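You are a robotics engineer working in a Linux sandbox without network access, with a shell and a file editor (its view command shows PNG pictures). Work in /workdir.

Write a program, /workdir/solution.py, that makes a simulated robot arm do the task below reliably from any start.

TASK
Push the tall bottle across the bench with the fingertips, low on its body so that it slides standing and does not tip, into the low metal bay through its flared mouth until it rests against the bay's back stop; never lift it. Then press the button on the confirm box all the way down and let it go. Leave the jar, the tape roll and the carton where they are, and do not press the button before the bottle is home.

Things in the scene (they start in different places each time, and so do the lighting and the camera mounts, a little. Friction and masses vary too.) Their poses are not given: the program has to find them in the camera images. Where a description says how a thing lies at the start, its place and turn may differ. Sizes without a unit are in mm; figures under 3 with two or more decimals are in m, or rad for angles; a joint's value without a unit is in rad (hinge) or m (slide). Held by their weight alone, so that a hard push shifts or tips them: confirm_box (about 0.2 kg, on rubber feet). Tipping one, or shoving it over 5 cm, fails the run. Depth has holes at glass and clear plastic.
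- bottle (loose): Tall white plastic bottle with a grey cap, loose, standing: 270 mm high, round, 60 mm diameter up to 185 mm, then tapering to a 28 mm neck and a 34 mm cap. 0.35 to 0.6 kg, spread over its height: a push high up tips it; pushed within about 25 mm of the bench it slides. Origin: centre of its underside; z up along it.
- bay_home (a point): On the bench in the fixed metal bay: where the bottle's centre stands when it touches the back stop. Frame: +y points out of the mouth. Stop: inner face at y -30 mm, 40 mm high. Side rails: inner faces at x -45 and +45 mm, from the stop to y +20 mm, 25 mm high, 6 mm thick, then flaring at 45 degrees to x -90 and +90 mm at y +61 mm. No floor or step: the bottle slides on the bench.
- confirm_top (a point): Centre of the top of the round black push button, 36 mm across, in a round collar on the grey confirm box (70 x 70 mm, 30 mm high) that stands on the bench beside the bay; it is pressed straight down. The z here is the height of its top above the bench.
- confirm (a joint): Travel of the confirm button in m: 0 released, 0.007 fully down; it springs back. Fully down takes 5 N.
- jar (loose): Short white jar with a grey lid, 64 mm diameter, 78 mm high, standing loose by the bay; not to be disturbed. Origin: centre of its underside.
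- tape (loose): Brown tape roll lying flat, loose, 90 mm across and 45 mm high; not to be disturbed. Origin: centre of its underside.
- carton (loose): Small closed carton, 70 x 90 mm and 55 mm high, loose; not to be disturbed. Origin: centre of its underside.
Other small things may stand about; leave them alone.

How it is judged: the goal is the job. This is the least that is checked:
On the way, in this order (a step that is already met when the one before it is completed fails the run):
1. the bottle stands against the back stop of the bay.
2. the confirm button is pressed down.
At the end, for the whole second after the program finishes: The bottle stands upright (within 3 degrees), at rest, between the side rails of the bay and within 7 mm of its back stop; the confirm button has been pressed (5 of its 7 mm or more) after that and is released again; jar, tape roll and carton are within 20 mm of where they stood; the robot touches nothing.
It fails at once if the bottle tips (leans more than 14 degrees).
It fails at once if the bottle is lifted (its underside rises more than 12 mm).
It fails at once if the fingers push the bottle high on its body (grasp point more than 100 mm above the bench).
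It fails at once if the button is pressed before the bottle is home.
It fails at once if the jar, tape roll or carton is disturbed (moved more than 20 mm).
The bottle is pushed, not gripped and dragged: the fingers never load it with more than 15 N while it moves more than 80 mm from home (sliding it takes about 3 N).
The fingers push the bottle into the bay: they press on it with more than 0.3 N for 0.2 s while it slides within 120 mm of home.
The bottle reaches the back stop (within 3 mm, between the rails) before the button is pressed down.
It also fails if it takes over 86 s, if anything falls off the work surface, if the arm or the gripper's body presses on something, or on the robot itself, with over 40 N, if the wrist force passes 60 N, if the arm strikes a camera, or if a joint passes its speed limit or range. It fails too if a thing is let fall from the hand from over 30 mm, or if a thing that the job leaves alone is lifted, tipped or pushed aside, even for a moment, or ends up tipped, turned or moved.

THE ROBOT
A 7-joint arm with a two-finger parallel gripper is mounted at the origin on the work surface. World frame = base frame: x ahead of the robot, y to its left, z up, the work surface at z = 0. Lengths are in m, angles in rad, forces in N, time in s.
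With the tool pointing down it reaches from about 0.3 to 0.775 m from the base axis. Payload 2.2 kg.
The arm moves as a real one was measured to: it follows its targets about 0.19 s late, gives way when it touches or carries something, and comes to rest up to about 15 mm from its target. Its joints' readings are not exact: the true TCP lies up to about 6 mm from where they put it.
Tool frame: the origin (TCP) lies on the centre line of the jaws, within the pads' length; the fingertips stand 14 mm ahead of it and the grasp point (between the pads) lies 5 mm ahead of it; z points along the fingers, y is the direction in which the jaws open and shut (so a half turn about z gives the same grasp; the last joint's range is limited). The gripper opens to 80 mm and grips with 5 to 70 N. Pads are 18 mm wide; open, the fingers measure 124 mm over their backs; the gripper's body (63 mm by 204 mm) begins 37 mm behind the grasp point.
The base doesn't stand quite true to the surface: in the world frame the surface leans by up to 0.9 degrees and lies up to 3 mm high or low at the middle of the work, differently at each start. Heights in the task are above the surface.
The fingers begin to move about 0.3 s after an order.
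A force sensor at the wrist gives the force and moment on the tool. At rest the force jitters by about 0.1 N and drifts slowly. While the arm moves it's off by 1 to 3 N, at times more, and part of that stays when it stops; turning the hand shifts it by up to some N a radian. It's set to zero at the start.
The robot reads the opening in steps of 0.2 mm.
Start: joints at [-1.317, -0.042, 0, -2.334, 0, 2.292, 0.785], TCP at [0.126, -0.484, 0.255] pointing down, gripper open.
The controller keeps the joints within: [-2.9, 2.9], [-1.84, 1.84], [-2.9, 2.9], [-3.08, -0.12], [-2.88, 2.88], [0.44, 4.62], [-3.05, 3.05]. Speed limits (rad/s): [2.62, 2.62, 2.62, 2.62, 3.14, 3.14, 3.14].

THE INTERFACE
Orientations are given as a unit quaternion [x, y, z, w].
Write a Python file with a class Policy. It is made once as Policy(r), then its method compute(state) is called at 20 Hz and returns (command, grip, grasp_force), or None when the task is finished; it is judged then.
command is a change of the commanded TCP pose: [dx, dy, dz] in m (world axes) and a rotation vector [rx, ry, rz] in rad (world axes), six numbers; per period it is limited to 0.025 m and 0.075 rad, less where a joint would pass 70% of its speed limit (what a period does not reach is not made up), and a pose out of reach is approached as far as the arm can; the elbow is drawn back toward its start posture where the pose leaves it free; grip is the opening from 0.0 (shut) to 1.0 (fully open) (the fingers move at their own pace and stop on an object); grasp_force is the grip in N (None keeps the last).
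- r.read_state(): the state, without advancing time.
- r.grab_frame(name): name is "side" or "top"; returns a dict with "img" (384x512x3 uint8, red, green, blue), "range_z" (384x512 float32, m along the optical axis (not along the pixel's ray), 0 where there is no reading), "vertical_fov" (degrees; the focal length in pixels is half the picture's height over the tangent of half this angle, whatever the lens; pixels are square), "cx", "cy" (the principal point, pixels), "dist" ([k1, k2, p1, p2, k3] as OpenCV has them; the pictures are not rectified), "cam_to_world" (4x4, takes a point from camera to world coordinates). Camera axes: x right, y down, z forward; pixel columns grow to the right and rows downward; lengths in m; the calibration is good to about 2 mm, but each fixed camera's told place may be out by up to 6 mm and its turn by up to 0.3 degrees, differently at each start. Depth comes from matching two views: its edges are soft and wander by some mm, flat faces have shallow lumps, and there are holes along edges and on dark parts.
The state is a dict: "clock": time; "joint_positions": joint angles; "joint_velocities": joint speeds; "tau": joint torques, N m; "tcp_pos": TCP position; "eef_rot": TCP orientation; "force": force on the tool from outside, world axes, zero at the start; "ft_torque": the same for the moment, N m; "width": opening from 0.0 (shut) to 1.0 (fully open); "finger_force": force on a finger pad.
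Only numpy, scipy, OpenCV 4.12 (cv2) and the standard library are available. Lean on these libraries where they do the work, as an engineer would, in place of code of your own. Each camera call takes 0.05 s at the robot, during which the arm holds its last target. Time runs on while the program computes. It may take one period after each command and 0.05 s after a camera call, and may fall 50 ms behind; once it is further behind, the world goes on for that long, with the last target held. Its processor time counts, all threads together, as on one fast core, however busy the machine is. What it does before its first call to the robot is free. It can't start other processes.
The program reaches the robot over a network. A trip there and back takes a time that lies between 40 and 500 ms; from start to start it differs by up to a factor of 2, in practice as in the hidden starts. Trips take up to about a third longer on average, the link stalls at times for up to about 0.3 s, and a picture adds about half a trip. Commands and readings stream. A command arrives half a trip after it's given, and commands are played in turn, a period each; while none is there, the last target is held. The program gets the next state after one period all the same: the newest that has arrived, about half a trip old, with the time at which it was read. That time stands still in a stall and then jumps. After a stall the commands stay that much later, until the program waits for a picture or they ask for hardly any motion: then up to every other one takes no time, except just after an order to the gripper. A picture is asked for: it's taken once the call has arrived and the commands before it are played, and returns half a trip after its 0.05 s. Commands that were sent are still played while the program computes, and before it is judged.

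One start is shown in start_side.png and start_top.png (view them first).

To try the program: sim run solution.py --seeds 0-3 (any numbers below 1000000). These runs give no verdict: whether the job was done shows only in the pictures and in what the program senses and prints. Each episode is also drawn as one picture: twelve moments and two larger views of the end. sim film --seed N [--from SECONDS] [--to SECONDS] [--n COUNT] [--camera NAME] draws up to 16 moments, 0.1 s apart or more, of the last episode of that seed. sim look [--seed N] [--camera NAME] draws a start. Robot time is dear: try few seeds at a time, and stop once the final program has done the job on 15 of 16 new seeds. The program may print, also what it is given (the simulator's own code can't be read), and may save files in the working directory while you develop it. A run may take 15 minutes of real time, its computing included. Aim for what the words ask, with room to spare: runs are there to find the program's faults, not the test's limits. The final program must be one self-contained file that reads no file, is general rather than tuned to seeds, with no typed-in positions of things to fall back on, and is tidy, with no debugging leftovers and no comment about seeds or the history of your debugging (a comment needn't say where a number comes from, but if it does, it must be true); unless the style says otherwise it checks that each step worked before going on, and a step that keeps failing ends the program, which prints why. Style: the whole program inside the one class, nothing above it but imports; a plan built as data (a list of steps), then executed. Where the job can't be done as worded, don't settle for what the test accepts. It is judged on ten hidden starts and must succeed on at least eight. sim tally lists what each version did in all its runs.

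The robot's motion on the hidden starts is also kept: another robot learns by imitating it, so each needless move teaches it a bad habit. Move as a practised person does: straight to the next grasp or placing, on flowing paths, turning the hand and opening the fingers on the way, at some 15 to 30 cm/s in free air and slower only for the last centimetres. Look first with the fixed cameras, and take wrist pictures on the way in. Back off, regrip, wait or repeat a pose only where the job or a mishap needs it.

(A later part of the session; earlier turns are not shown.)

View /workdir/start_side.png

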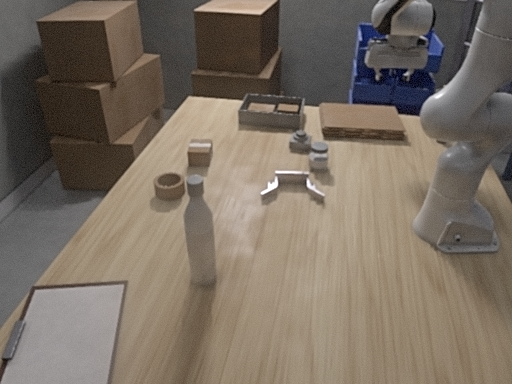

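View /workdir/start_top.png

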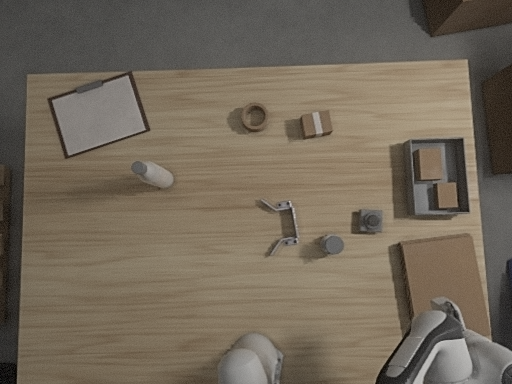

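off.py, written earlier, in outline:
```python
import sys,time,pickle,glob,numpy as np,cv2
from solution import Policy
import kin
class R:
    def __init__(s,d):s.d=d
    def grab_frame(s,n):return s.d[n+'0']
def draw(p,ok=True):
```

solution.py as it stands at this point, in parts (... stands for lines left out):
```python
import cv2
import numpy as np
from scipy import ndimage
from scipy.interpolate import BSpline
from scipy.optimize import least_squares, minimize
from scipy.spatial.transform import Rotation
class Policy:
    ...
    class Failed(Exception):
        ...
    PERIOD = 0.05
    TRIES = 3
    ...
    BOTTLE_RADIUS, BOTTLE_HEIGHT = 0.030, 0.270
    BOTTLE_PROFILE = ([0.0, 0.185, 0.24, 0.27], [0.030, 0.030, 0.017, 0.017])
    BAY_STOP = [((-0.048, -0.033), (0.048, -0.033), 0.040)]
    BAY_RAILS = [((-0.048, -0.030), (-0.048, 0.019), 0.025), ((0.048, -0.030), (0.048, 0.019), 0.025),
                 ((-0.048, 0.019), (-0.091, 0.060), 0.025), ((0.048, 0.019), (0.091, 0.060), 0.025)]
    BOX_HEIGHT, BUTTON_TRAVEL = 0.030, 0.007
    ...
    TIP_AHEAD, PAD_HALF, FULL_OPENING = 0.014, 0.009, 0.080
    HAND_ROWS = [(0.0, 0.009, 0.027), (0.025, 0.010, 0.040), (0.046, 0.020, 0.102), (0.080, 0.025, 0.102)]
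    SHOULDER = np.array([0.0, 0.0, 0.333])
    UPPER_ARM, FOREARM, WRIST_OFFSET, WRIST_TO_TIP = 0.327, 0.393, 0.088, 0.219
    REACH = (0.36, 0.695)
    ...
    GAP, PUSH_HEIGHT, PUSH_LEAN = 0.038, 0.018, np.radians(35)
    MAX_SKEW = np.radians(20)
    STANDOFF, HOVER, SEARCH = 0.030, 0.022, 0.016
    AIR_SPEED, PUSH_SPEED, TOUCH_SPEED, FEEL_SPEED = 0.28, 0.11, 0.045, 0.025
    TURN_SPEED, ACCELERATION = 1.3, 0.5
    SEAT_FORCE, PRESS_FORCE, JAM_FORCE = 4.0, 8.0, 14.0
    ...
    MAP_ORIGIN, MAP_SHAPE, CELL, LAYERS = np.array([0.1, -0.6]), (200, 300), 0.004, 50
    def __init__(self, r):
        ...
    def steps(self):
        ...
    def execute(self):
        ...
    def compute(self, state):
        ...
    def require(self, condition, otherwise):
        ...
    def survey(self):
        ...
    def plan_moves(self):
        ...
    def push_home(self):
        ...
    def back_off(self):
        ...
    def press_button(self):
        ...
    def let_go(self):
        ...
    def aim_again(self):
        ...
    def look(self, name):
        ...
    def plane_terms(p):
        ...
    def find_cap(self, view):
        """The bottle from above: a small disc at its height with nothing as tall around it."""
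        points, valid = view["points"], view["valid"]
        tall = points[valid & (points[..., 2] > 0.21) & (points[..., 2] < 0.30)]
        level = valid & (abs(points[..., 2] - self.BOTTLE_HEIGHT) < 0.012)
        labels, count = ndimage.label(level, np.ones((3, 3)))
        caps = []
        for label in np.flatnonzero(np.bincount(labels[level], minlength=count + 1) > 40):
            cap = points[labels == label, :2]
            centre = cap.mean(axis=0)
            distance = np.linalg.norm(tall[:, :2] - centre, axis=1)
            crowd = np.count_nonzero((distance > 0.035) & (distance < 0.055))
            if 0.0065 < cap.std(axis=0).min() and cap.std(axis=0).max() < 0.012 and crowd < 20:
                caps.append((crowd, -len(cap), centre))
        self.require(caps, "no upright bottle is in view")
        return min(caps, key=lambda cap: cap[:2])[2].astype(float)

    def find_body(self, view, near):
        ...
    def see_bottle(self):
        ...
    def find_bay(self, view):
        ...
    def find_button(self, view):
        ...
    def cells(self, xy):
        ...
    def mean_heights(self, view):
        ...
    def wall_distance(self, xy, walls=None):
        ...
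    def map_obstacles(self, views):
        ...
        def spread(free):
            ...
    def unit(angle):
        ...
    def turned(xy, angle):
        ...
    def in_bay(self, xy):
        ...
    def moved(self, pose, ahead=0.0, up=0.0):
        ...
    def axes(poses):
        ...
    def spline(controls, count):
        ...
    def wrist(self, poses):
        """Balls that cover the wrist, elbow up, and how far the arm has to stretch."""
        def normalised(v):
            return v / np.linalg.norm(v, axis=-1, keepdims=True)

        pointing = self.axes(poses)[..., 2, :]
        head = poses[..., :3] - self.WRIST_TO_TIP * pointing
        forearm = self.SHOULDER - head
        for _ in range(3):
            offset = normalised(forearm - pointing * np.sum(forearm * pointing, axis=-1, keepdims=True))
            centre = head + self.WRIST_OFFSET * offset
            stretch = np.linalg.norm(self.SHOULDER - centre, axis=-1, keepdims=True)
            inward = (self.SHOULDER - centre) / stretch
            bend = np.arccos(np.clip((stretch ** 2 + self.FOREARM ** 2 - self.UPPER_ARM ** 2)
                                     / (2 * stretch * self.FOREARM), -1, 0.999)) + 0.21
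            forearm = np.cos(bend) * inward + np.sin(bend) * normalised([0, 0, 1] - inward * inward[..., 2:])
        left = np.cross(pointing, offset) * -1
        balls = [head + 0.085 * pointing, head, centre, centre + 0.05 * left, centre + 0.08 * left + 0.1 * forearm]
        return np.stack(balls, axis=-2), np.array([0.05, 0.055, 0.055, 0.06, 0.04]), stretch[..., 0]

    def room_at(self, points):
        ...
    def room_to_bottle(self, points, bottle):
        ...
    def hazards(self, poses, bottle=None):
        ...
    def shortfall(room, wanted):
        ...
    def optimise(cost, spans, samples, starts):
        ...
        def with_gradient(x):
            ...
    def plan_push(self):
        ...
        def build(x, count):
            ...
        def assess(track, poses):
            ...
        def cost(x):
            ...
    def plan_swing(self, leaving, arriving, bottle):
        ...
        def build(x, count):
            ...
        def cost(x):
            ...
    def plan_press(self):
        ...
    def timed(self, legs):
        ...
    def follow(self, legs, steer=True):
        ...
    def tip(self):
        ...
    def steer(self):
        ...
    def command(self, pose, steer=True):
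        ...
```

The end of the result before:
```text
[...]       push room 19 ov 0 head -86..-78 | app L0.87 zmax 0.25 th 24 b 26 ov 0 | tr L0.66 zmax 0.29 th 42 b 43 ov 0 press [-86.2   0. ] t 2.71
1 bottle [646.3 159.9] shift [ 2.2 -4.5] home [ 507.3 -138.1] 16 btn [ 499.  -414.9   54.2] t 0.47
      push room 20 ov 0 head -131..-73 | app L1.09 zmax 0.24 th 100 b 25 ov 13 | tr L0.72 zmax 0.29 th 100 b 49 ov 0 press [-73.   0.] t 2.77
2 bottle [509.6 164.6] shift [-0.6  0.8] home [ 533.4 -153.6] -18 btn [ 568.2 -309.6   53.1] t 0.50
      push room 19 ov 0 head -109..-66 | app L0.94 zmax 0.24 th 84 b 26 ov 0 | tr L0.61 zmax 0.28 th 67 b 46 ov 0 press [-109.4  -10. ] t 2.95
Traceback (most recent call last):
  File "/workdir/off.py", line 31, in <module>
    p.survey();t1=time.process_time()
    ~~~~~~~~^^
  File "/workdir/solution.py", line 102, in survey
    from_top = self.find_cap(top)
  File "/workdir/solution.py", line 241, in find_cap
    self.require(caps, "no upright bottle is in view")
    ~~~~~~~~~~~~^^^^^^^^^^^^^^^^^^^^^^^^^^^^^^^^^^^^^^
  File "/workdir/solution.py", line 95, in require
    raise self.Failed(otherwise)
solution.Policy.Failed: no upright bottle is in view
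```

```bash
cd /workdir; cat > t1.py <<'E'
from off import *
from scipy import ndimage
for i,d in enumerate(D):
    p=Policy(R(d));v=p.look('top');points,valid=v['points'],v['valid']
    tall = points[valid & (points[..., 2] > 0.21) & (points[..., 2] < 0.30)]
    level = valid & (abs(points[..., 2] - .27) < 0.012)
    labels, count = ndimage.label(level, np.ones((3, 3)))
    for l in range(1,count+1):
        cap=points[labels==l]
        if len(cap)>15:
            c=cap.mean(0);dd=np.linalg.norm(tall[:,:2]-c[:2],axis=1)
            print(i,len(cap),c*1e3,cap.std(0)*1e3,((dd>.035)&(dd<.055)).sum())
p=Policy(None)
for pose in([.5,-.25,.06,-1.57,0],[.5,-.25,.06,-1.57,-.35],[.55,.2,.02,-1.57,.6]):
    pose=np.array(pose);A=p.axes(pose);q=np.array([np.arctan2(pose[1],pose[0]),.5,0,-2,0,2.5,-1])
    for _ in range(10):q=kin.ik(q,pose[:3]-.014*A[2],A.T)
    print(q,p.wrist(pose)[0]*1e3,p.wrist(pose)[2],kin.spheres(q)*1e3,sep='\n')
E
python3 t1.py
```

```text
0 113 [532.   57.8 268. ] [7.9 8.1 3.7] 0
1 87 [644.1 164.4 268.4] [6.9 6.6 3.5] 0
2 110 [510.2 163.8 266.7] [7.3 8.  3.1] 0
3 96 [430.6 311.5 266.6] [6.2 7.7 3. ] 1
4 98 [517.1 136.9 268.4] [7.  7.7 3.8] 0
5 85 [511.7 213.4 266.9] [6.3 7.3 3.4] 0
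6 100 [569.7 137.6 268.5] [7.4 7.6 3.9] 0
7 112 [509.1 139.6 268.2] [7.  8.2 3.8] 0
8 102 [457.4 346.2 267.9] [6.1 9.3 3.9] 0
9 85 [576.6 163.5 265.6] [6.8 7.1 3. ] 0
10 113 [462.3 266.7 268.8] [7.2 8.3 3.7] 0
11 105 [526.6 285.2 268.3] [7.5 7.6 3.9] 1
12 90 [621.5 313.7 267.1] [6.4 7.7 3.5] 0
13 101 [465.8 298.2 268. ] [6.5 8.4 3.7] 0
14 97 [601.8 312.7 266.8] [6.5 8.4 3.5] 1
15 99 [622.9 275.1 267.7] [7.1 7.6 3.4] 0
16 91 [519.  270.1 267.3] [6.6 7.4 3.5] 0
17 104 [359.9 285.5 268. ] [6.7 8.1 3.8] 0
18 89 [517.2 160.9 267.5] [7.2 6.6 3.3] 0
19 87 [540.9 136.2 268.3] [6.4 7.3 3.8] 0
20 110 [470.8 162.9 267.8] [7.8 7.7 3.9] 0
21 106 [652.6 226.7 267.6] [7.7 7.6 3.7] 0
22 101 [477.8 230.3 268.9] [7.6 7.  3.4] 0
23 93 [645.9 300.8 266.8] [7.  7.1 3.2] 0
[-0.9  0.5  0.4 -2.2 -0.4  2.6 -1. ]
[[ 500.  -250.   194. ]
 [ 500.  -250.   279. ]
 [ 421.3 -210.6  279. ]
 [ 398.9 -255.4  279. ]
 [ 343.  -260.9  367. ]]
0.4741023191147764
[[ 425.  -182.   279.4   60. ]
 [ 421.5 -197.6  279.4   60. ]
 [ 414.2 -138.6  314.    40. ]
 [ 306.3 -206.7  469.7   60. ]
 [ 378.8 -135.8  374.5   35. ]
 [ 336.8 -162.3  435.1   50. ]
 [ 414.1 -230.8  279.4   55. ]
 [ 500.  -250.   309.4   55. ]
 [ 500.  -250.   269.4   55. ]
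 [ 500.  -250.   209.4   50. ]
 [ 556.6 -250.   199.4   35. ]
 [ 584.9 -249.9  194.4   20. ]]
[-1.1  0.6  0.5 -2.  -0.   2.4 -1.4]
[[ 500.  -295.9  185.9]
 [ 500.1 -325.1  265.7]
 [ 442.  -263.   288.4]
 [ 404.4 -294.   277.1]
 [ 334.2 -284.2  353.5]]
0.5162429296656004
[[ 452.9 -241.1  296.8   60. ]
 [ 444.2 -253.8  292.2   60. ]
 [ 451.1 -205.4  340.6   40. ]
 [ 297.8 -258.2  459.8   60. ]
 [ 407.6 -202.2  395.6   35. ]
 [ 348.  -222.7  442.    50. ]
 [ 425.9 -280.7  282.4   55. ]
 [ 500.1 -335.5  294.3   55. ]
 [ 500.1 -321.8  256.7   55. ]
 [ 500.  -301.2  200.3   50. ]
 [ 556.6 -297.8  191.    35. ]
 [ 584.9 -296.   186.3   20. ]]
[ 0.4  0.8  0.1 -1.8 -0.7  2.1  0.2]
[[549.9 275.7 130.6]
 [549.9 323.7 200.7]
 [497.  265.6 240.4]
 [536.9 240.8 257.4]
 [510.3 198.9 349.6]]
0.5710458871959432
[[459.4 286.4 226.7  60. ]
 [472.7 279.1 231.7  60. ]
 [406.8 291.8 246.6  40. ]
 [394.2 192.3 421.   60. ]
 [376.9 266.9 305.   35. ]
 [372.  228.2 372.8  50. ]
 [501.  263.5 242.4  55. ]
 [549.9 340.8 225.8  55. ]
 [549.9 318.2 192.8  55. ]
 [549.9 284.4 143.3  50. ]
 [606.5 278.8 135.1  35. ]
 [634.8 276.  130.9  20. ]]
```

```bash
cd /workdir; sed -i 's/left = np.cross(pointing, offset) \* -1/left = np.cross(pointing, offset)/; s/centre + 0.05 \* left/centre + 0.07 * left/; s/if 0.0065 < cap/if 0.004 < cap/' solution.py
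export OMP_NUM_THREADS=1 OPENBLAS_NUM_THREADS=1; python3 off.py; python3 - <<'E'
from off import *
import cProfile,pstats
p=Policy(R(D[0]));p.state=D[0]['st']
cProfile.run('p.survey();p.plan_moves()','/tmp/pr');pstats.Stats('/tmp/pr').sort_stats('cumtime').print_stats(32)
E
```

View /workdir/plan0.png

View /workdir/plan1.png

```text
0 bottle [532.4  62.6] shift [0.4 4.8] home [ 583.8 -185.4] 4 btn [ 593.  -379.7   55.4] t 0.58
      push room 19 ov 0 head -86..-78 | app L0.87 zmax 0.25 th 24 b 26 ov 0 | tr L0.65 zmax 0.29 th 52 b 46 ov 0 press [-86.2 -15. ] t 2.52
1 bottle [646.3 159.9] shift [ 2.2 -4.5] home [ 507.3 -138.1] 16 btn [ 499.  -414.9   54.2] t 0.50
      push room 20 ov 0 head -131..-73 | app L1.09 zmax 0.24 th 100 b 25 ov 13 | tr L0.72 zmax 0.29 th 100 b 49 ov 0 press [-73.   0.] t 2.90
2 bottle [509.6 164.6] shift [-0.6  0.8] home [ 533.4 -153.6] -18 btn [ 568.2 -309.6   53.1] t 0.50
      push room 19 ov 0 head -109..-66 | app L0.94 zmax 0.24 th 84 b 26 ov 0 | tr L0.61 zmax 0.28 th 67 b 46 ov 0 press [-109.4  -25. ] t 2.73
3 bottle [430.4 314.6] shift [-0.2  3.1] home [581.3 -68.6] -15 btn [ 628.2 -244.6   53.9] t 0.51
      push room 13 ov 0 head -94..-54 | app L1.20 zmax 0.30 th 100 b 28 ov 0 | tr L0.69 zmax 0.28 th 100 b 47 ov 0 press [-114.1  -20. ] t 2.66
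4 bottle [517.1 139. ] shift [0.1 2.1] home [ 527.3 -118.5] -8 btn [ 469.5 -381.    54.8] t 0.46
      push room 19 ov 0 head -125..-85 | app L0.96 zmax 0.25 th 20 b 25 ov 0 | tr L0.72 zmax 0.29 th 61 b 45 ov 0 press [-98.7   0. ] t 2.41
5 bottle [512.3 213.8] shift [0.6 0.5] home [661.1 -62.3] -14 btn [ 642.  -290.3   55.1] t 0.52
      push room 20 ov 0 head -106..-22 | app L0.93 zmax 0.24 th 100 b 26 ov 0 | tr L0.69 zmax 0.29 th 50 b 47 ov 0 press [-106.4    0. ] t 3.14
6 bottle [570.7 140.5] shift [1.  2.9] home [452.2   6.5] -9 btn [ 435.9 -223.3   54.7] t 0.51
      push room 20 ov 0 head -142..-96 | app L0.98 zmax 0.25 th 98 b 25 ov 1 | tr L0.58 zmax 0.17 th 47 b 40 ov 0 press [-96.   0.] t 2.47
7 bottle [509.4 143.1] shift [0.3 3.6] home [506.8 -88.8] -6 btn [ 568.3 -278.8   54.7] t 0.46
      push room 21 ov 0 head -123..-89 | app L0.96 zmax 0.23 th 21 b 25 ov 0 | tr L0.64 zmax 0.28 th 58 b 45 ov 0 press [-94.4 -15. ] t 2.76
8 bottle [459. 349.] shift [1.6 2.8] home [ 498.6 -195.9] -12 btn [ 475.7 -417.5   54.7] t 0.47
      push room 20 ov 0 head -102..-82 | app L1.21 zmax 0.33 th 100 b 26 ov 0 | tr L0.57 zmax 0.17 th 44 b 40 ov 0 press [-102.2  -10. ] t 2.58
9 bottle [583.6 165.6] shift [6.9 2.2] home [576.8 -96.4] -17 btn [ 588.7 -278.2   53.5] t 0.47
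      push room 20 ov 0 head -106..-88 | app L1.00 zmax 0.24 th 100 b 26 ov 0 | tr L0.63 zmax 0.28 th 47 b 45 ov 0 press [-96.4 -20. ] t 2.54
10 bottle [460.3 270.2] shift [-1.9  3.5] home [ 446.4 -190.1] 11 btn [ 449.2 -344.1   56.3] t 0.46
      push room 20 ov 0 head -94..-77 | app L1.07 zmax 0.24 th 84 b 24 ov 0 | tr L0.61 zmax 0.18 th 47 b 41 ov 0 press [-77.2 -25. ] t 2.71
11 bottle [525.1 285.1] shift [-1.5 -0. ] home [443.4 -47.1] 10 btn [ 512.8 -329.8   53.2] t 0.44
      push room 21 ov 0 head -112..-81 | app L1.12 zmax 0.23 th 100 b 25 ov 1 | tr L0.72 zmax 0.29 th 61 b 45 ov 0 press [-71.  -5.] t 2.63
12 bottle [623.4 313.8] shift [1.9 0. ] home [474.9 -70.9] -12 btn [ 496.8 -361.3   55.1] t 0.50
      push room 10 ov 0 head -138..-21 | app L1.00 zmax 0.24 th 86 b 27 ov 0 | tr L0.58 zmax 0.17 th 44 b 40 ov 0 press [-99.8   0. ] t 2.94
13 bottle [465.  297.7] shift [-0.8 -0.5] home [471.  -83.4] -16 btn [ 476.6 -371.1   53.5] t 0.45
      push room 19 ov 0 head -108..-86 | app L1.20 zmax 0.34 th 100 b 26 ov 0 | tr L0.57 zmax 0.16 th 41 b 39 ov 0 press [-97.7   0. ] t 2.44
14 bottle [599.6 311.9] shift [-2.3 -0.7] home [ 562.9 -148.4] -9 btn [ 501.  -365.3   53.8] t 0.46
      push room 11 ov 2 head -103..-49 | app L1.04 zmax 0.24 th 100 b 26 ov 1 | tr L0.67 zmax 0.29 th 100 b 47 ov 0 press [-93.   0.] t 2.78
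15 bottle [627.4 274. ] shift [ 4.5 -1.1] home [612.    6.5] 13 btn [ 611.9 -191.6   56.7] t 0.47
      push room 19 ov 0 head -96..-76 | app L1.15 zmax 0.24 th 41 b 25 ov 11 | tr L0.65 zmax 0.25 th 63 b 46 ov 0 press [-76.3 -10. ] t 2.44
16 bottle [521.3 269.9] shift [ 2.3 -0.2] home [478.  -80.5] -5 btn [ 433.7 -266.2   52.9] t 0.48
      push room 21 ov 0 head -98..-95 | app L1.13 zmax 0.24 th 100 b 25 ov 0 | tr L0.62 zmax 0.18 th 44 b 41 ov 0 press [-94.8 -15. ] t 2.51
17 bottle [364.2 286.8] shift [4.3 1.3] home [607.1   3.3] -6 btn [ 630.8 -251.9   54.2] t 0.49
      push room 5 ov 0 head -98..-18 | app L1.06 zmax 0.34 th 100 b 26 ov 1 | tr L0.72 zmax 0.29 th 65 b 45 ov 0 press [-97.5   0. ] t 2.93
18 bottle [518.4 160.8] shift [ 1.2 -0.1] home [590.3 -25.2] -17 btn [ 592.4 -273.4   54.2] t 0.45
      push room 18 ov 0 head -109..-43 | app L0.89 zmax 0.25 th 88 b 26 ov 0 | tr L0.68 zmax 0.29 th 60 b 45 ov 0 press [-108.7    0. ] t 3.16
19 bottle [538.2 139.4] shift [-2.7  3.2] home [480.7  36. ] -17 btn [ 552.2 -204.9   55.1] t 0.51
      push room 21 ov 0 head -137..-106 | app L0.98 zmax 0.25 th 17 b 25 ov 0 | tr L0.51 zmax 0.16 th 44 b 39 ov 0 press [-95.8   0. ] t 2.61
20 bottle [473.2 166.9] shift [2.3 4. ] home [526.9 -40.9] 1 btn [ 551.9 -293.4   54.6] t 0.46
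      push room 19 ov 0 head -88..-72 | app L1.00 zmax 0.27 th 89 b 27 ov 1 | tr L0.76 zmax 0.33 th 100 b 49 ov 0 press [-98.3   0. ] t 2.50
21 bottle [648.3 223.7] shift [-4.2 -3.1] home [ 517.  -140.2] -15 btn [ 519.1 -328.6   54.1] t 0.48
      push room 21 ov 0 head -109..-97 | app L1.12 zmax 0.23 th 46 b 26 ov 10 | tr L0.54 zmax 0.17 th 32 b 39 ov 0 press [-84.3 -15. ] t 2.61
22 bottle [479.5 231.2] shift [1.7 0.9] home [ 555.  -135.5] 5 btn [ 580.5 -279.7   53.8] t 0.47
      push room 19 ov 0 head -87..-70 | app L1.16 zmax 0.32 th 100 b 27 ov 0 | tr L0.63 zmax 0.28 th 62 b 45 ov 0 press [-86.8 -25. ] t 2.63
23 bottle [645.  304.5] shift [-0.9  3.7] home [619.8 -67. ] -15 btn [ 629.6 -271.6   53.3] t 0.47
      push room 5 ov 4 head -107..-67 | app L1.11 zmax 0.24 th 49 b 26 ov 0 | tr L0.65 zmax 0.28 th 51 b 46 ov 0 press [-92.9 -10. ] t 2.84
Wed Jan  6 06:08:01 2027    /tmp/pr

         182127 function calls (181959 primitive calls) in 3.131 seconds

   Ordered by: cumulative time
   List reduced from 434 to 32 due to restriction <32>

   ncalls  tottime  percall  cumtime  percall filename:lineno(function)
        1    0.000    0.000    3.131    3.131 {built-in method builtins.exec}
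        1    0.000    0.000    3.131    3.131 <string>:1(<module>)
        1    0.000    0.000    2.615    2.615 /workdir/solution.py:115(plan_moves)
        3    0.001    0.000    2.599    0.866 /workdir/solution.py:436(optimise)
      239    0.134    0.001    2.262    0.009 /workdir/solution.py:418(hazards)
      232    0.008    0.000    2.052    0.009 /workdir/solution.py:444(with_gradient)
        2    0.000    0.000    2.012    1.006 /workdir/solution.py:500(plan_swing)
      176    0.024    0.000    1.928    0.011 /workdir/solution.py:510(cost)
      300    0.269    0.001    1.305    0.004 /workdir/solution.py:409(room_at)
      300    0.999    0.003    0.999    0.003 {built-in method scipy.ndimage._nd_image.geometric_transform}
        1    0.000    0.000    0.598    0.598 /workdir/solution.py:453(plan_push)
       59    0.005    0.000    0.572    0.010 /workdir/solution.py:483(cost)
        1    0.007    0.007    0.516    0.516 /workdir/solution.py:99(survey)
       60    0.002    0.000    0.490    0.008 /workdir/solution.py:478(assess)
      358    0.245    0.001    0.475    0.001 /workdir/solution.py:413(room_to_bottle)
      239    0.115    0.000    0.292    0.001 /workdir/solution.py:389(wrist)
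     7508    0.290    0.000    0.290    0.000 {method 'reduce' of 'numpy.ufunc' objects}
        1    0.120    0.120    0.198    0.198 /workdir/solution.py:327(map_obstacles)
        1    0.008    0.008    0.157    0.157 /workdir/solution.py:259(find_bay)
      298    0.014    0.000    0.103    0.000 /workdir/solution.py:382(spline)
        2    0.027    0.013    0.100    0.050 /workdir/solution.py:198(look)
      178    0.005    0.000    0.085    0.000 /workdir/solution.py:505(build)
       61    0.080    0.001    0.080    0.001 {matchTemplate}
```

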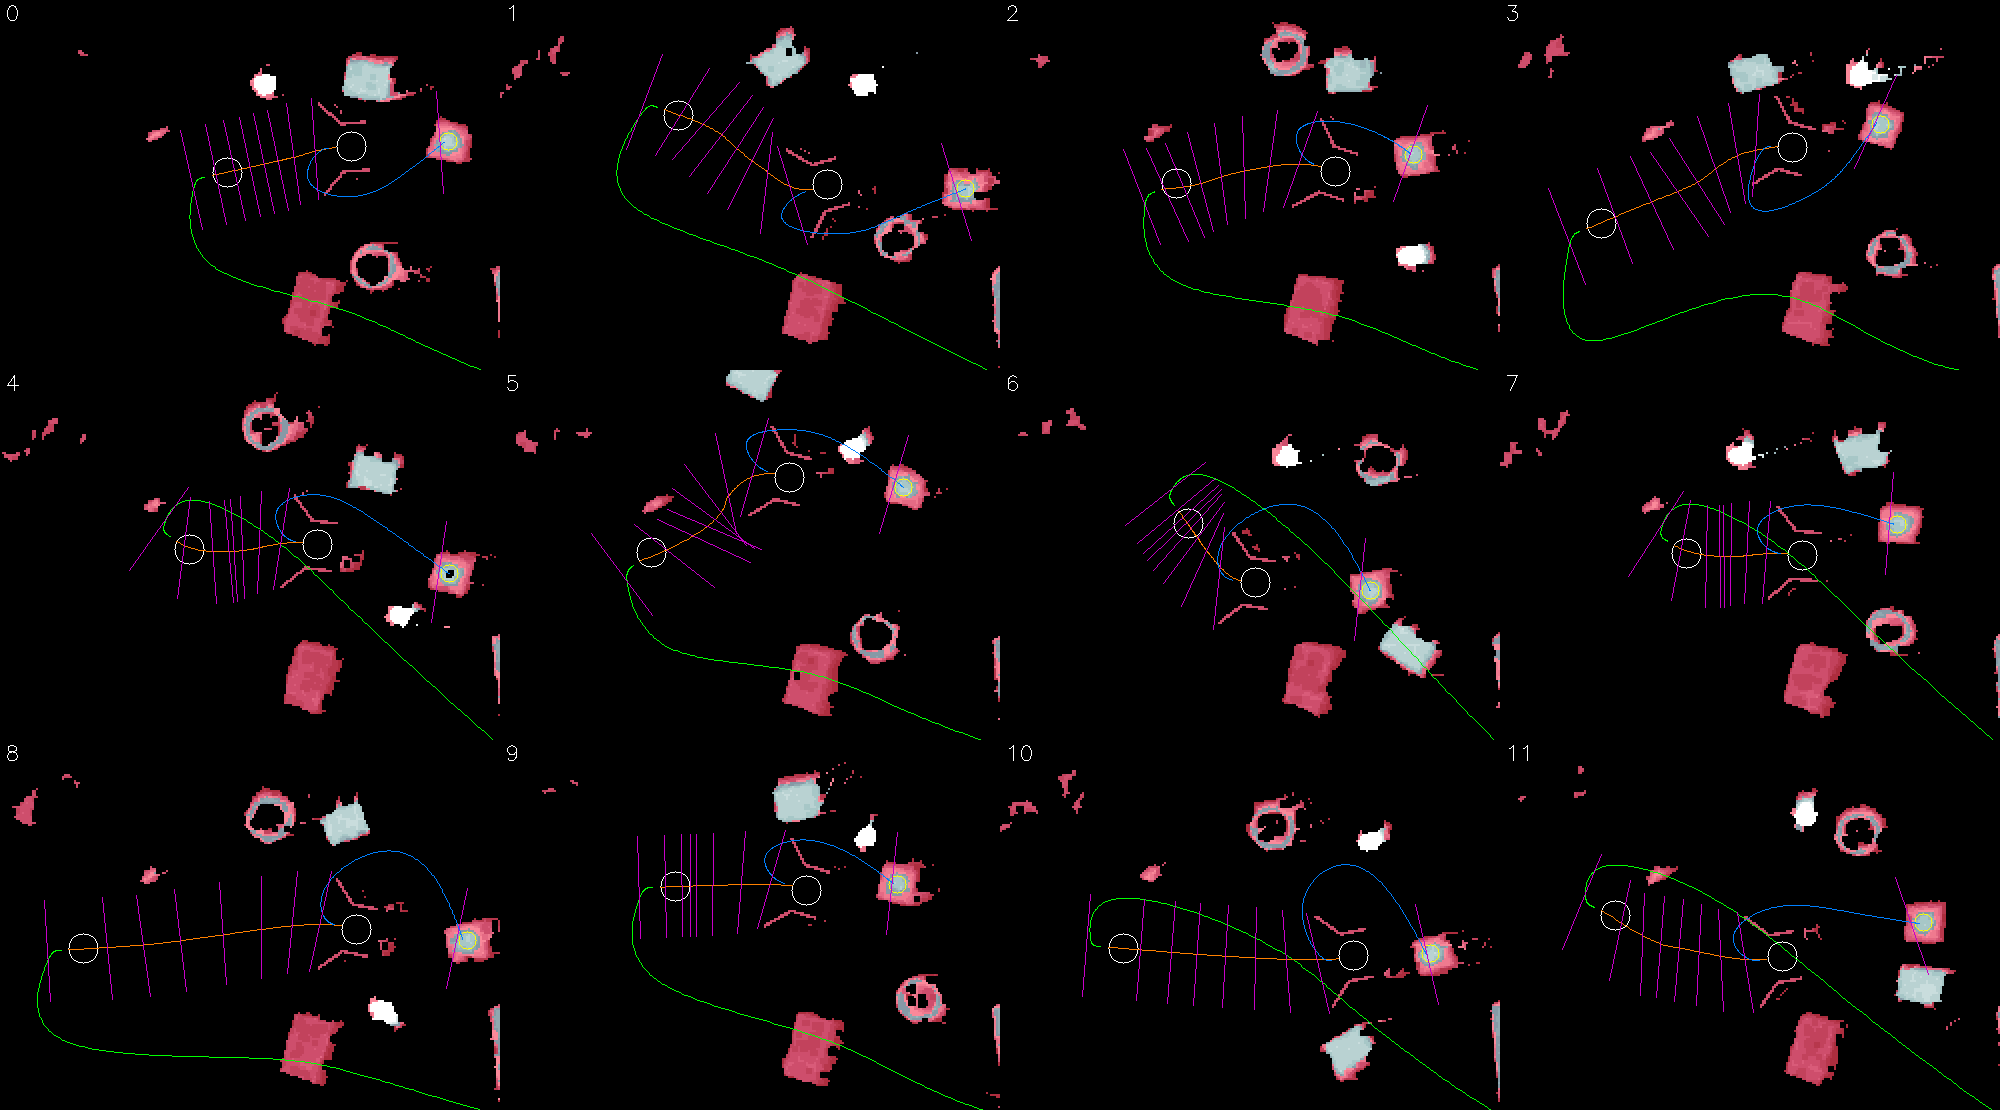

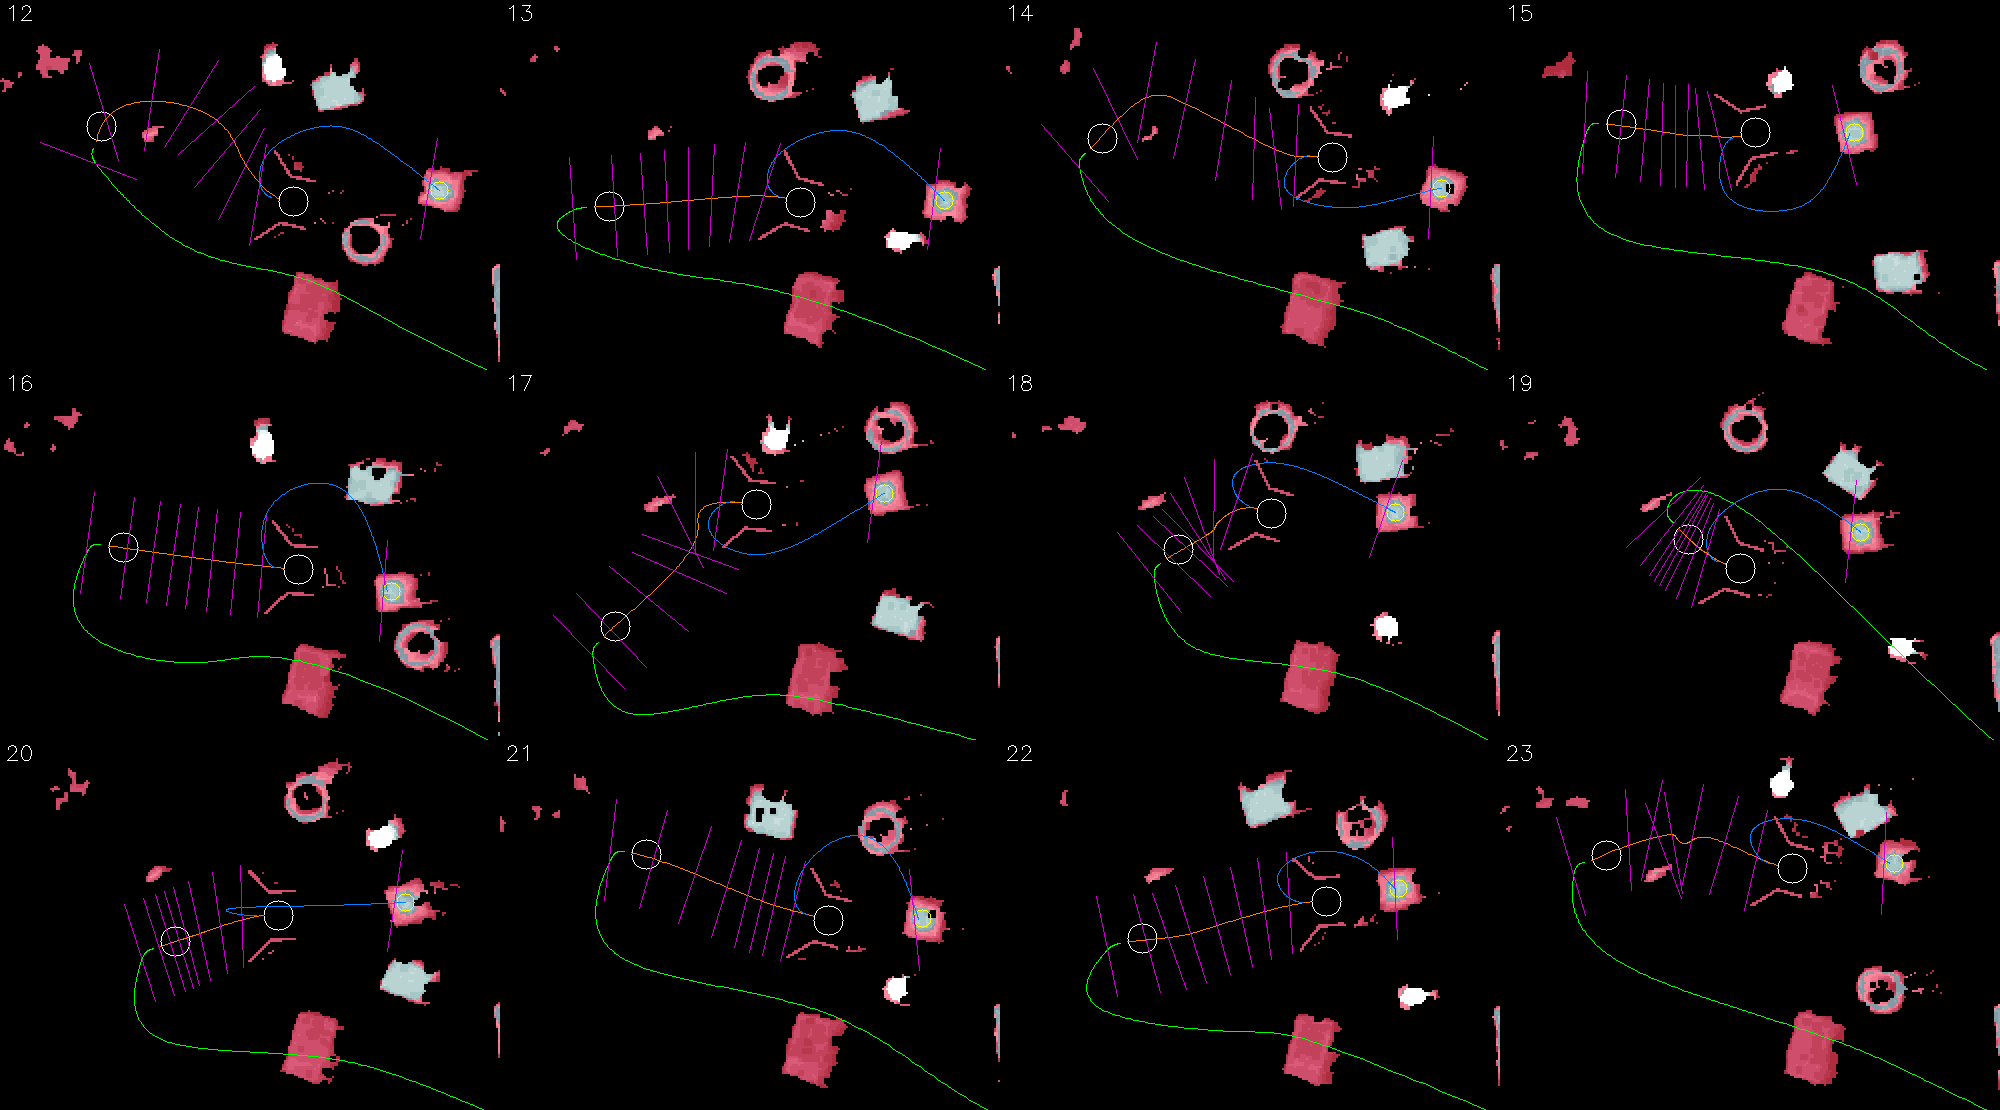

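```bash
cd /workdir; cat > t2.py <<'E'
from off import *
rows=[]
def proj(f,P):
    F=192/np.tan(np.radians(f['vertical_fov'])/2);K=np.array([[F,0,f['cx']],[0,F,f['cy']],[0,0,1]]);T=np.linalg.inv(f['cam_to_world'])
    return cv2.projectPoints(P@T[:3,:3].T+T[:3,3],np.zeros(3),np.zeros(3),K,f['dist'])[0][:,0]
for i in(0,2,3,4,5,7,10,13,17,22):
    p=Policy(R(D[i]));col=[]
    for n in('side','top'):
        v=p.look(n);P=v['points'];m=v['valid']&(np.hypot(P[...,0]-.615,P[...,1]-.2)<.035)&(P[...,2]>.008)
        print(i,n,m.sum(),P[m].mean(0)*1e3,np.sort(P[m][:,2])[-4:]*1e3)
        f=D[i][n+'0'];z0=v['plane']@[.115,.2,1]
        uv=proj(f,np.array([[.615,.2,z0+h] for h in(0,.02,.04,.06)]));u,w=uv[1].astype(int)
        im=cv2.resize(f['img'][w-18:w+18,u-10:u+10,::-1],None,fx=10,fy=10,interpolation=cv2.INTER_CUBIC)
        if n=='side':
          for a in uv:y=int((a[1]-w+18.5)*10);cv2.line(im,(0,y),(30,y),(0,0,255),2)
        col.append(im)
    rows.append(np.vstack(col))
cv2.imwrite('z.png',np.hstack(rows))
E
python3 t2.py
```

View /workdir/z.png

```text
0 side 79 [610.  209.8  16.4] [27.4 27.6 27.7 28. ]
0 top 43 [606.5 207.3  15.4] [22.8 22.9 22.9 24.8]
2 side 85 [608.2 208.6  16.7] [27.3 27.6 28.2 30.3]
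2 top 43 [612.6 214.   15.3] [22.6 23.  24.  24.2]
3 side 100 [613.6 208.7  17.4] [30.1 30.3 30.7 32.7]
3 top 57 [610.2 213.8  14.9] [24.5 24.6 25.7 26.3]
4 side 74 [606.1 210.5  16.4] [25.8 26.1 26.3 27. ]
4 top 41 [608.9 210.9  15.1] [23.2 23.5 24.1 24.2]
5 side 85 [608.6 205.3  16.6] [28.  28.1 28.3 29.2]
5 top 53 [607.5 211.4  16.4] [22.8 25.5 25.7 26.2]
7 side 76 [607.2 212.4  16.6] [25.5 27.7 28.  28.7]
7 top 51 [608.7 212.1  16.1] [24.3 25.4 25.4 25.7]
10 side 81 [607.5 213.9  17.4] [26.8 27.  27.4 28.9]
10 top 52 [613.4 214.6  15.7] [25.1 27.9 28.1 28.3]
13 side 58 [607.1 205.2  16.8] [25.5 26.2 26.9 27.5]
13 top 53 [609.5 213.3  15.6] [24.  25.5 27.2 29. ]
17 side 79 [612.3 203.1  17.4] [27.9 28.9 29.  29.7]
17 top 44 [605.1 210.8  14.2] [20.1 20.4 21.4 22.2]
22 side 68 [606.2 205.9  17. ] [27.3 28.  28.5 28.7]
22 top 45 [605.8 210.   16.6] [24.3 24.5 24.9 25. ]
```

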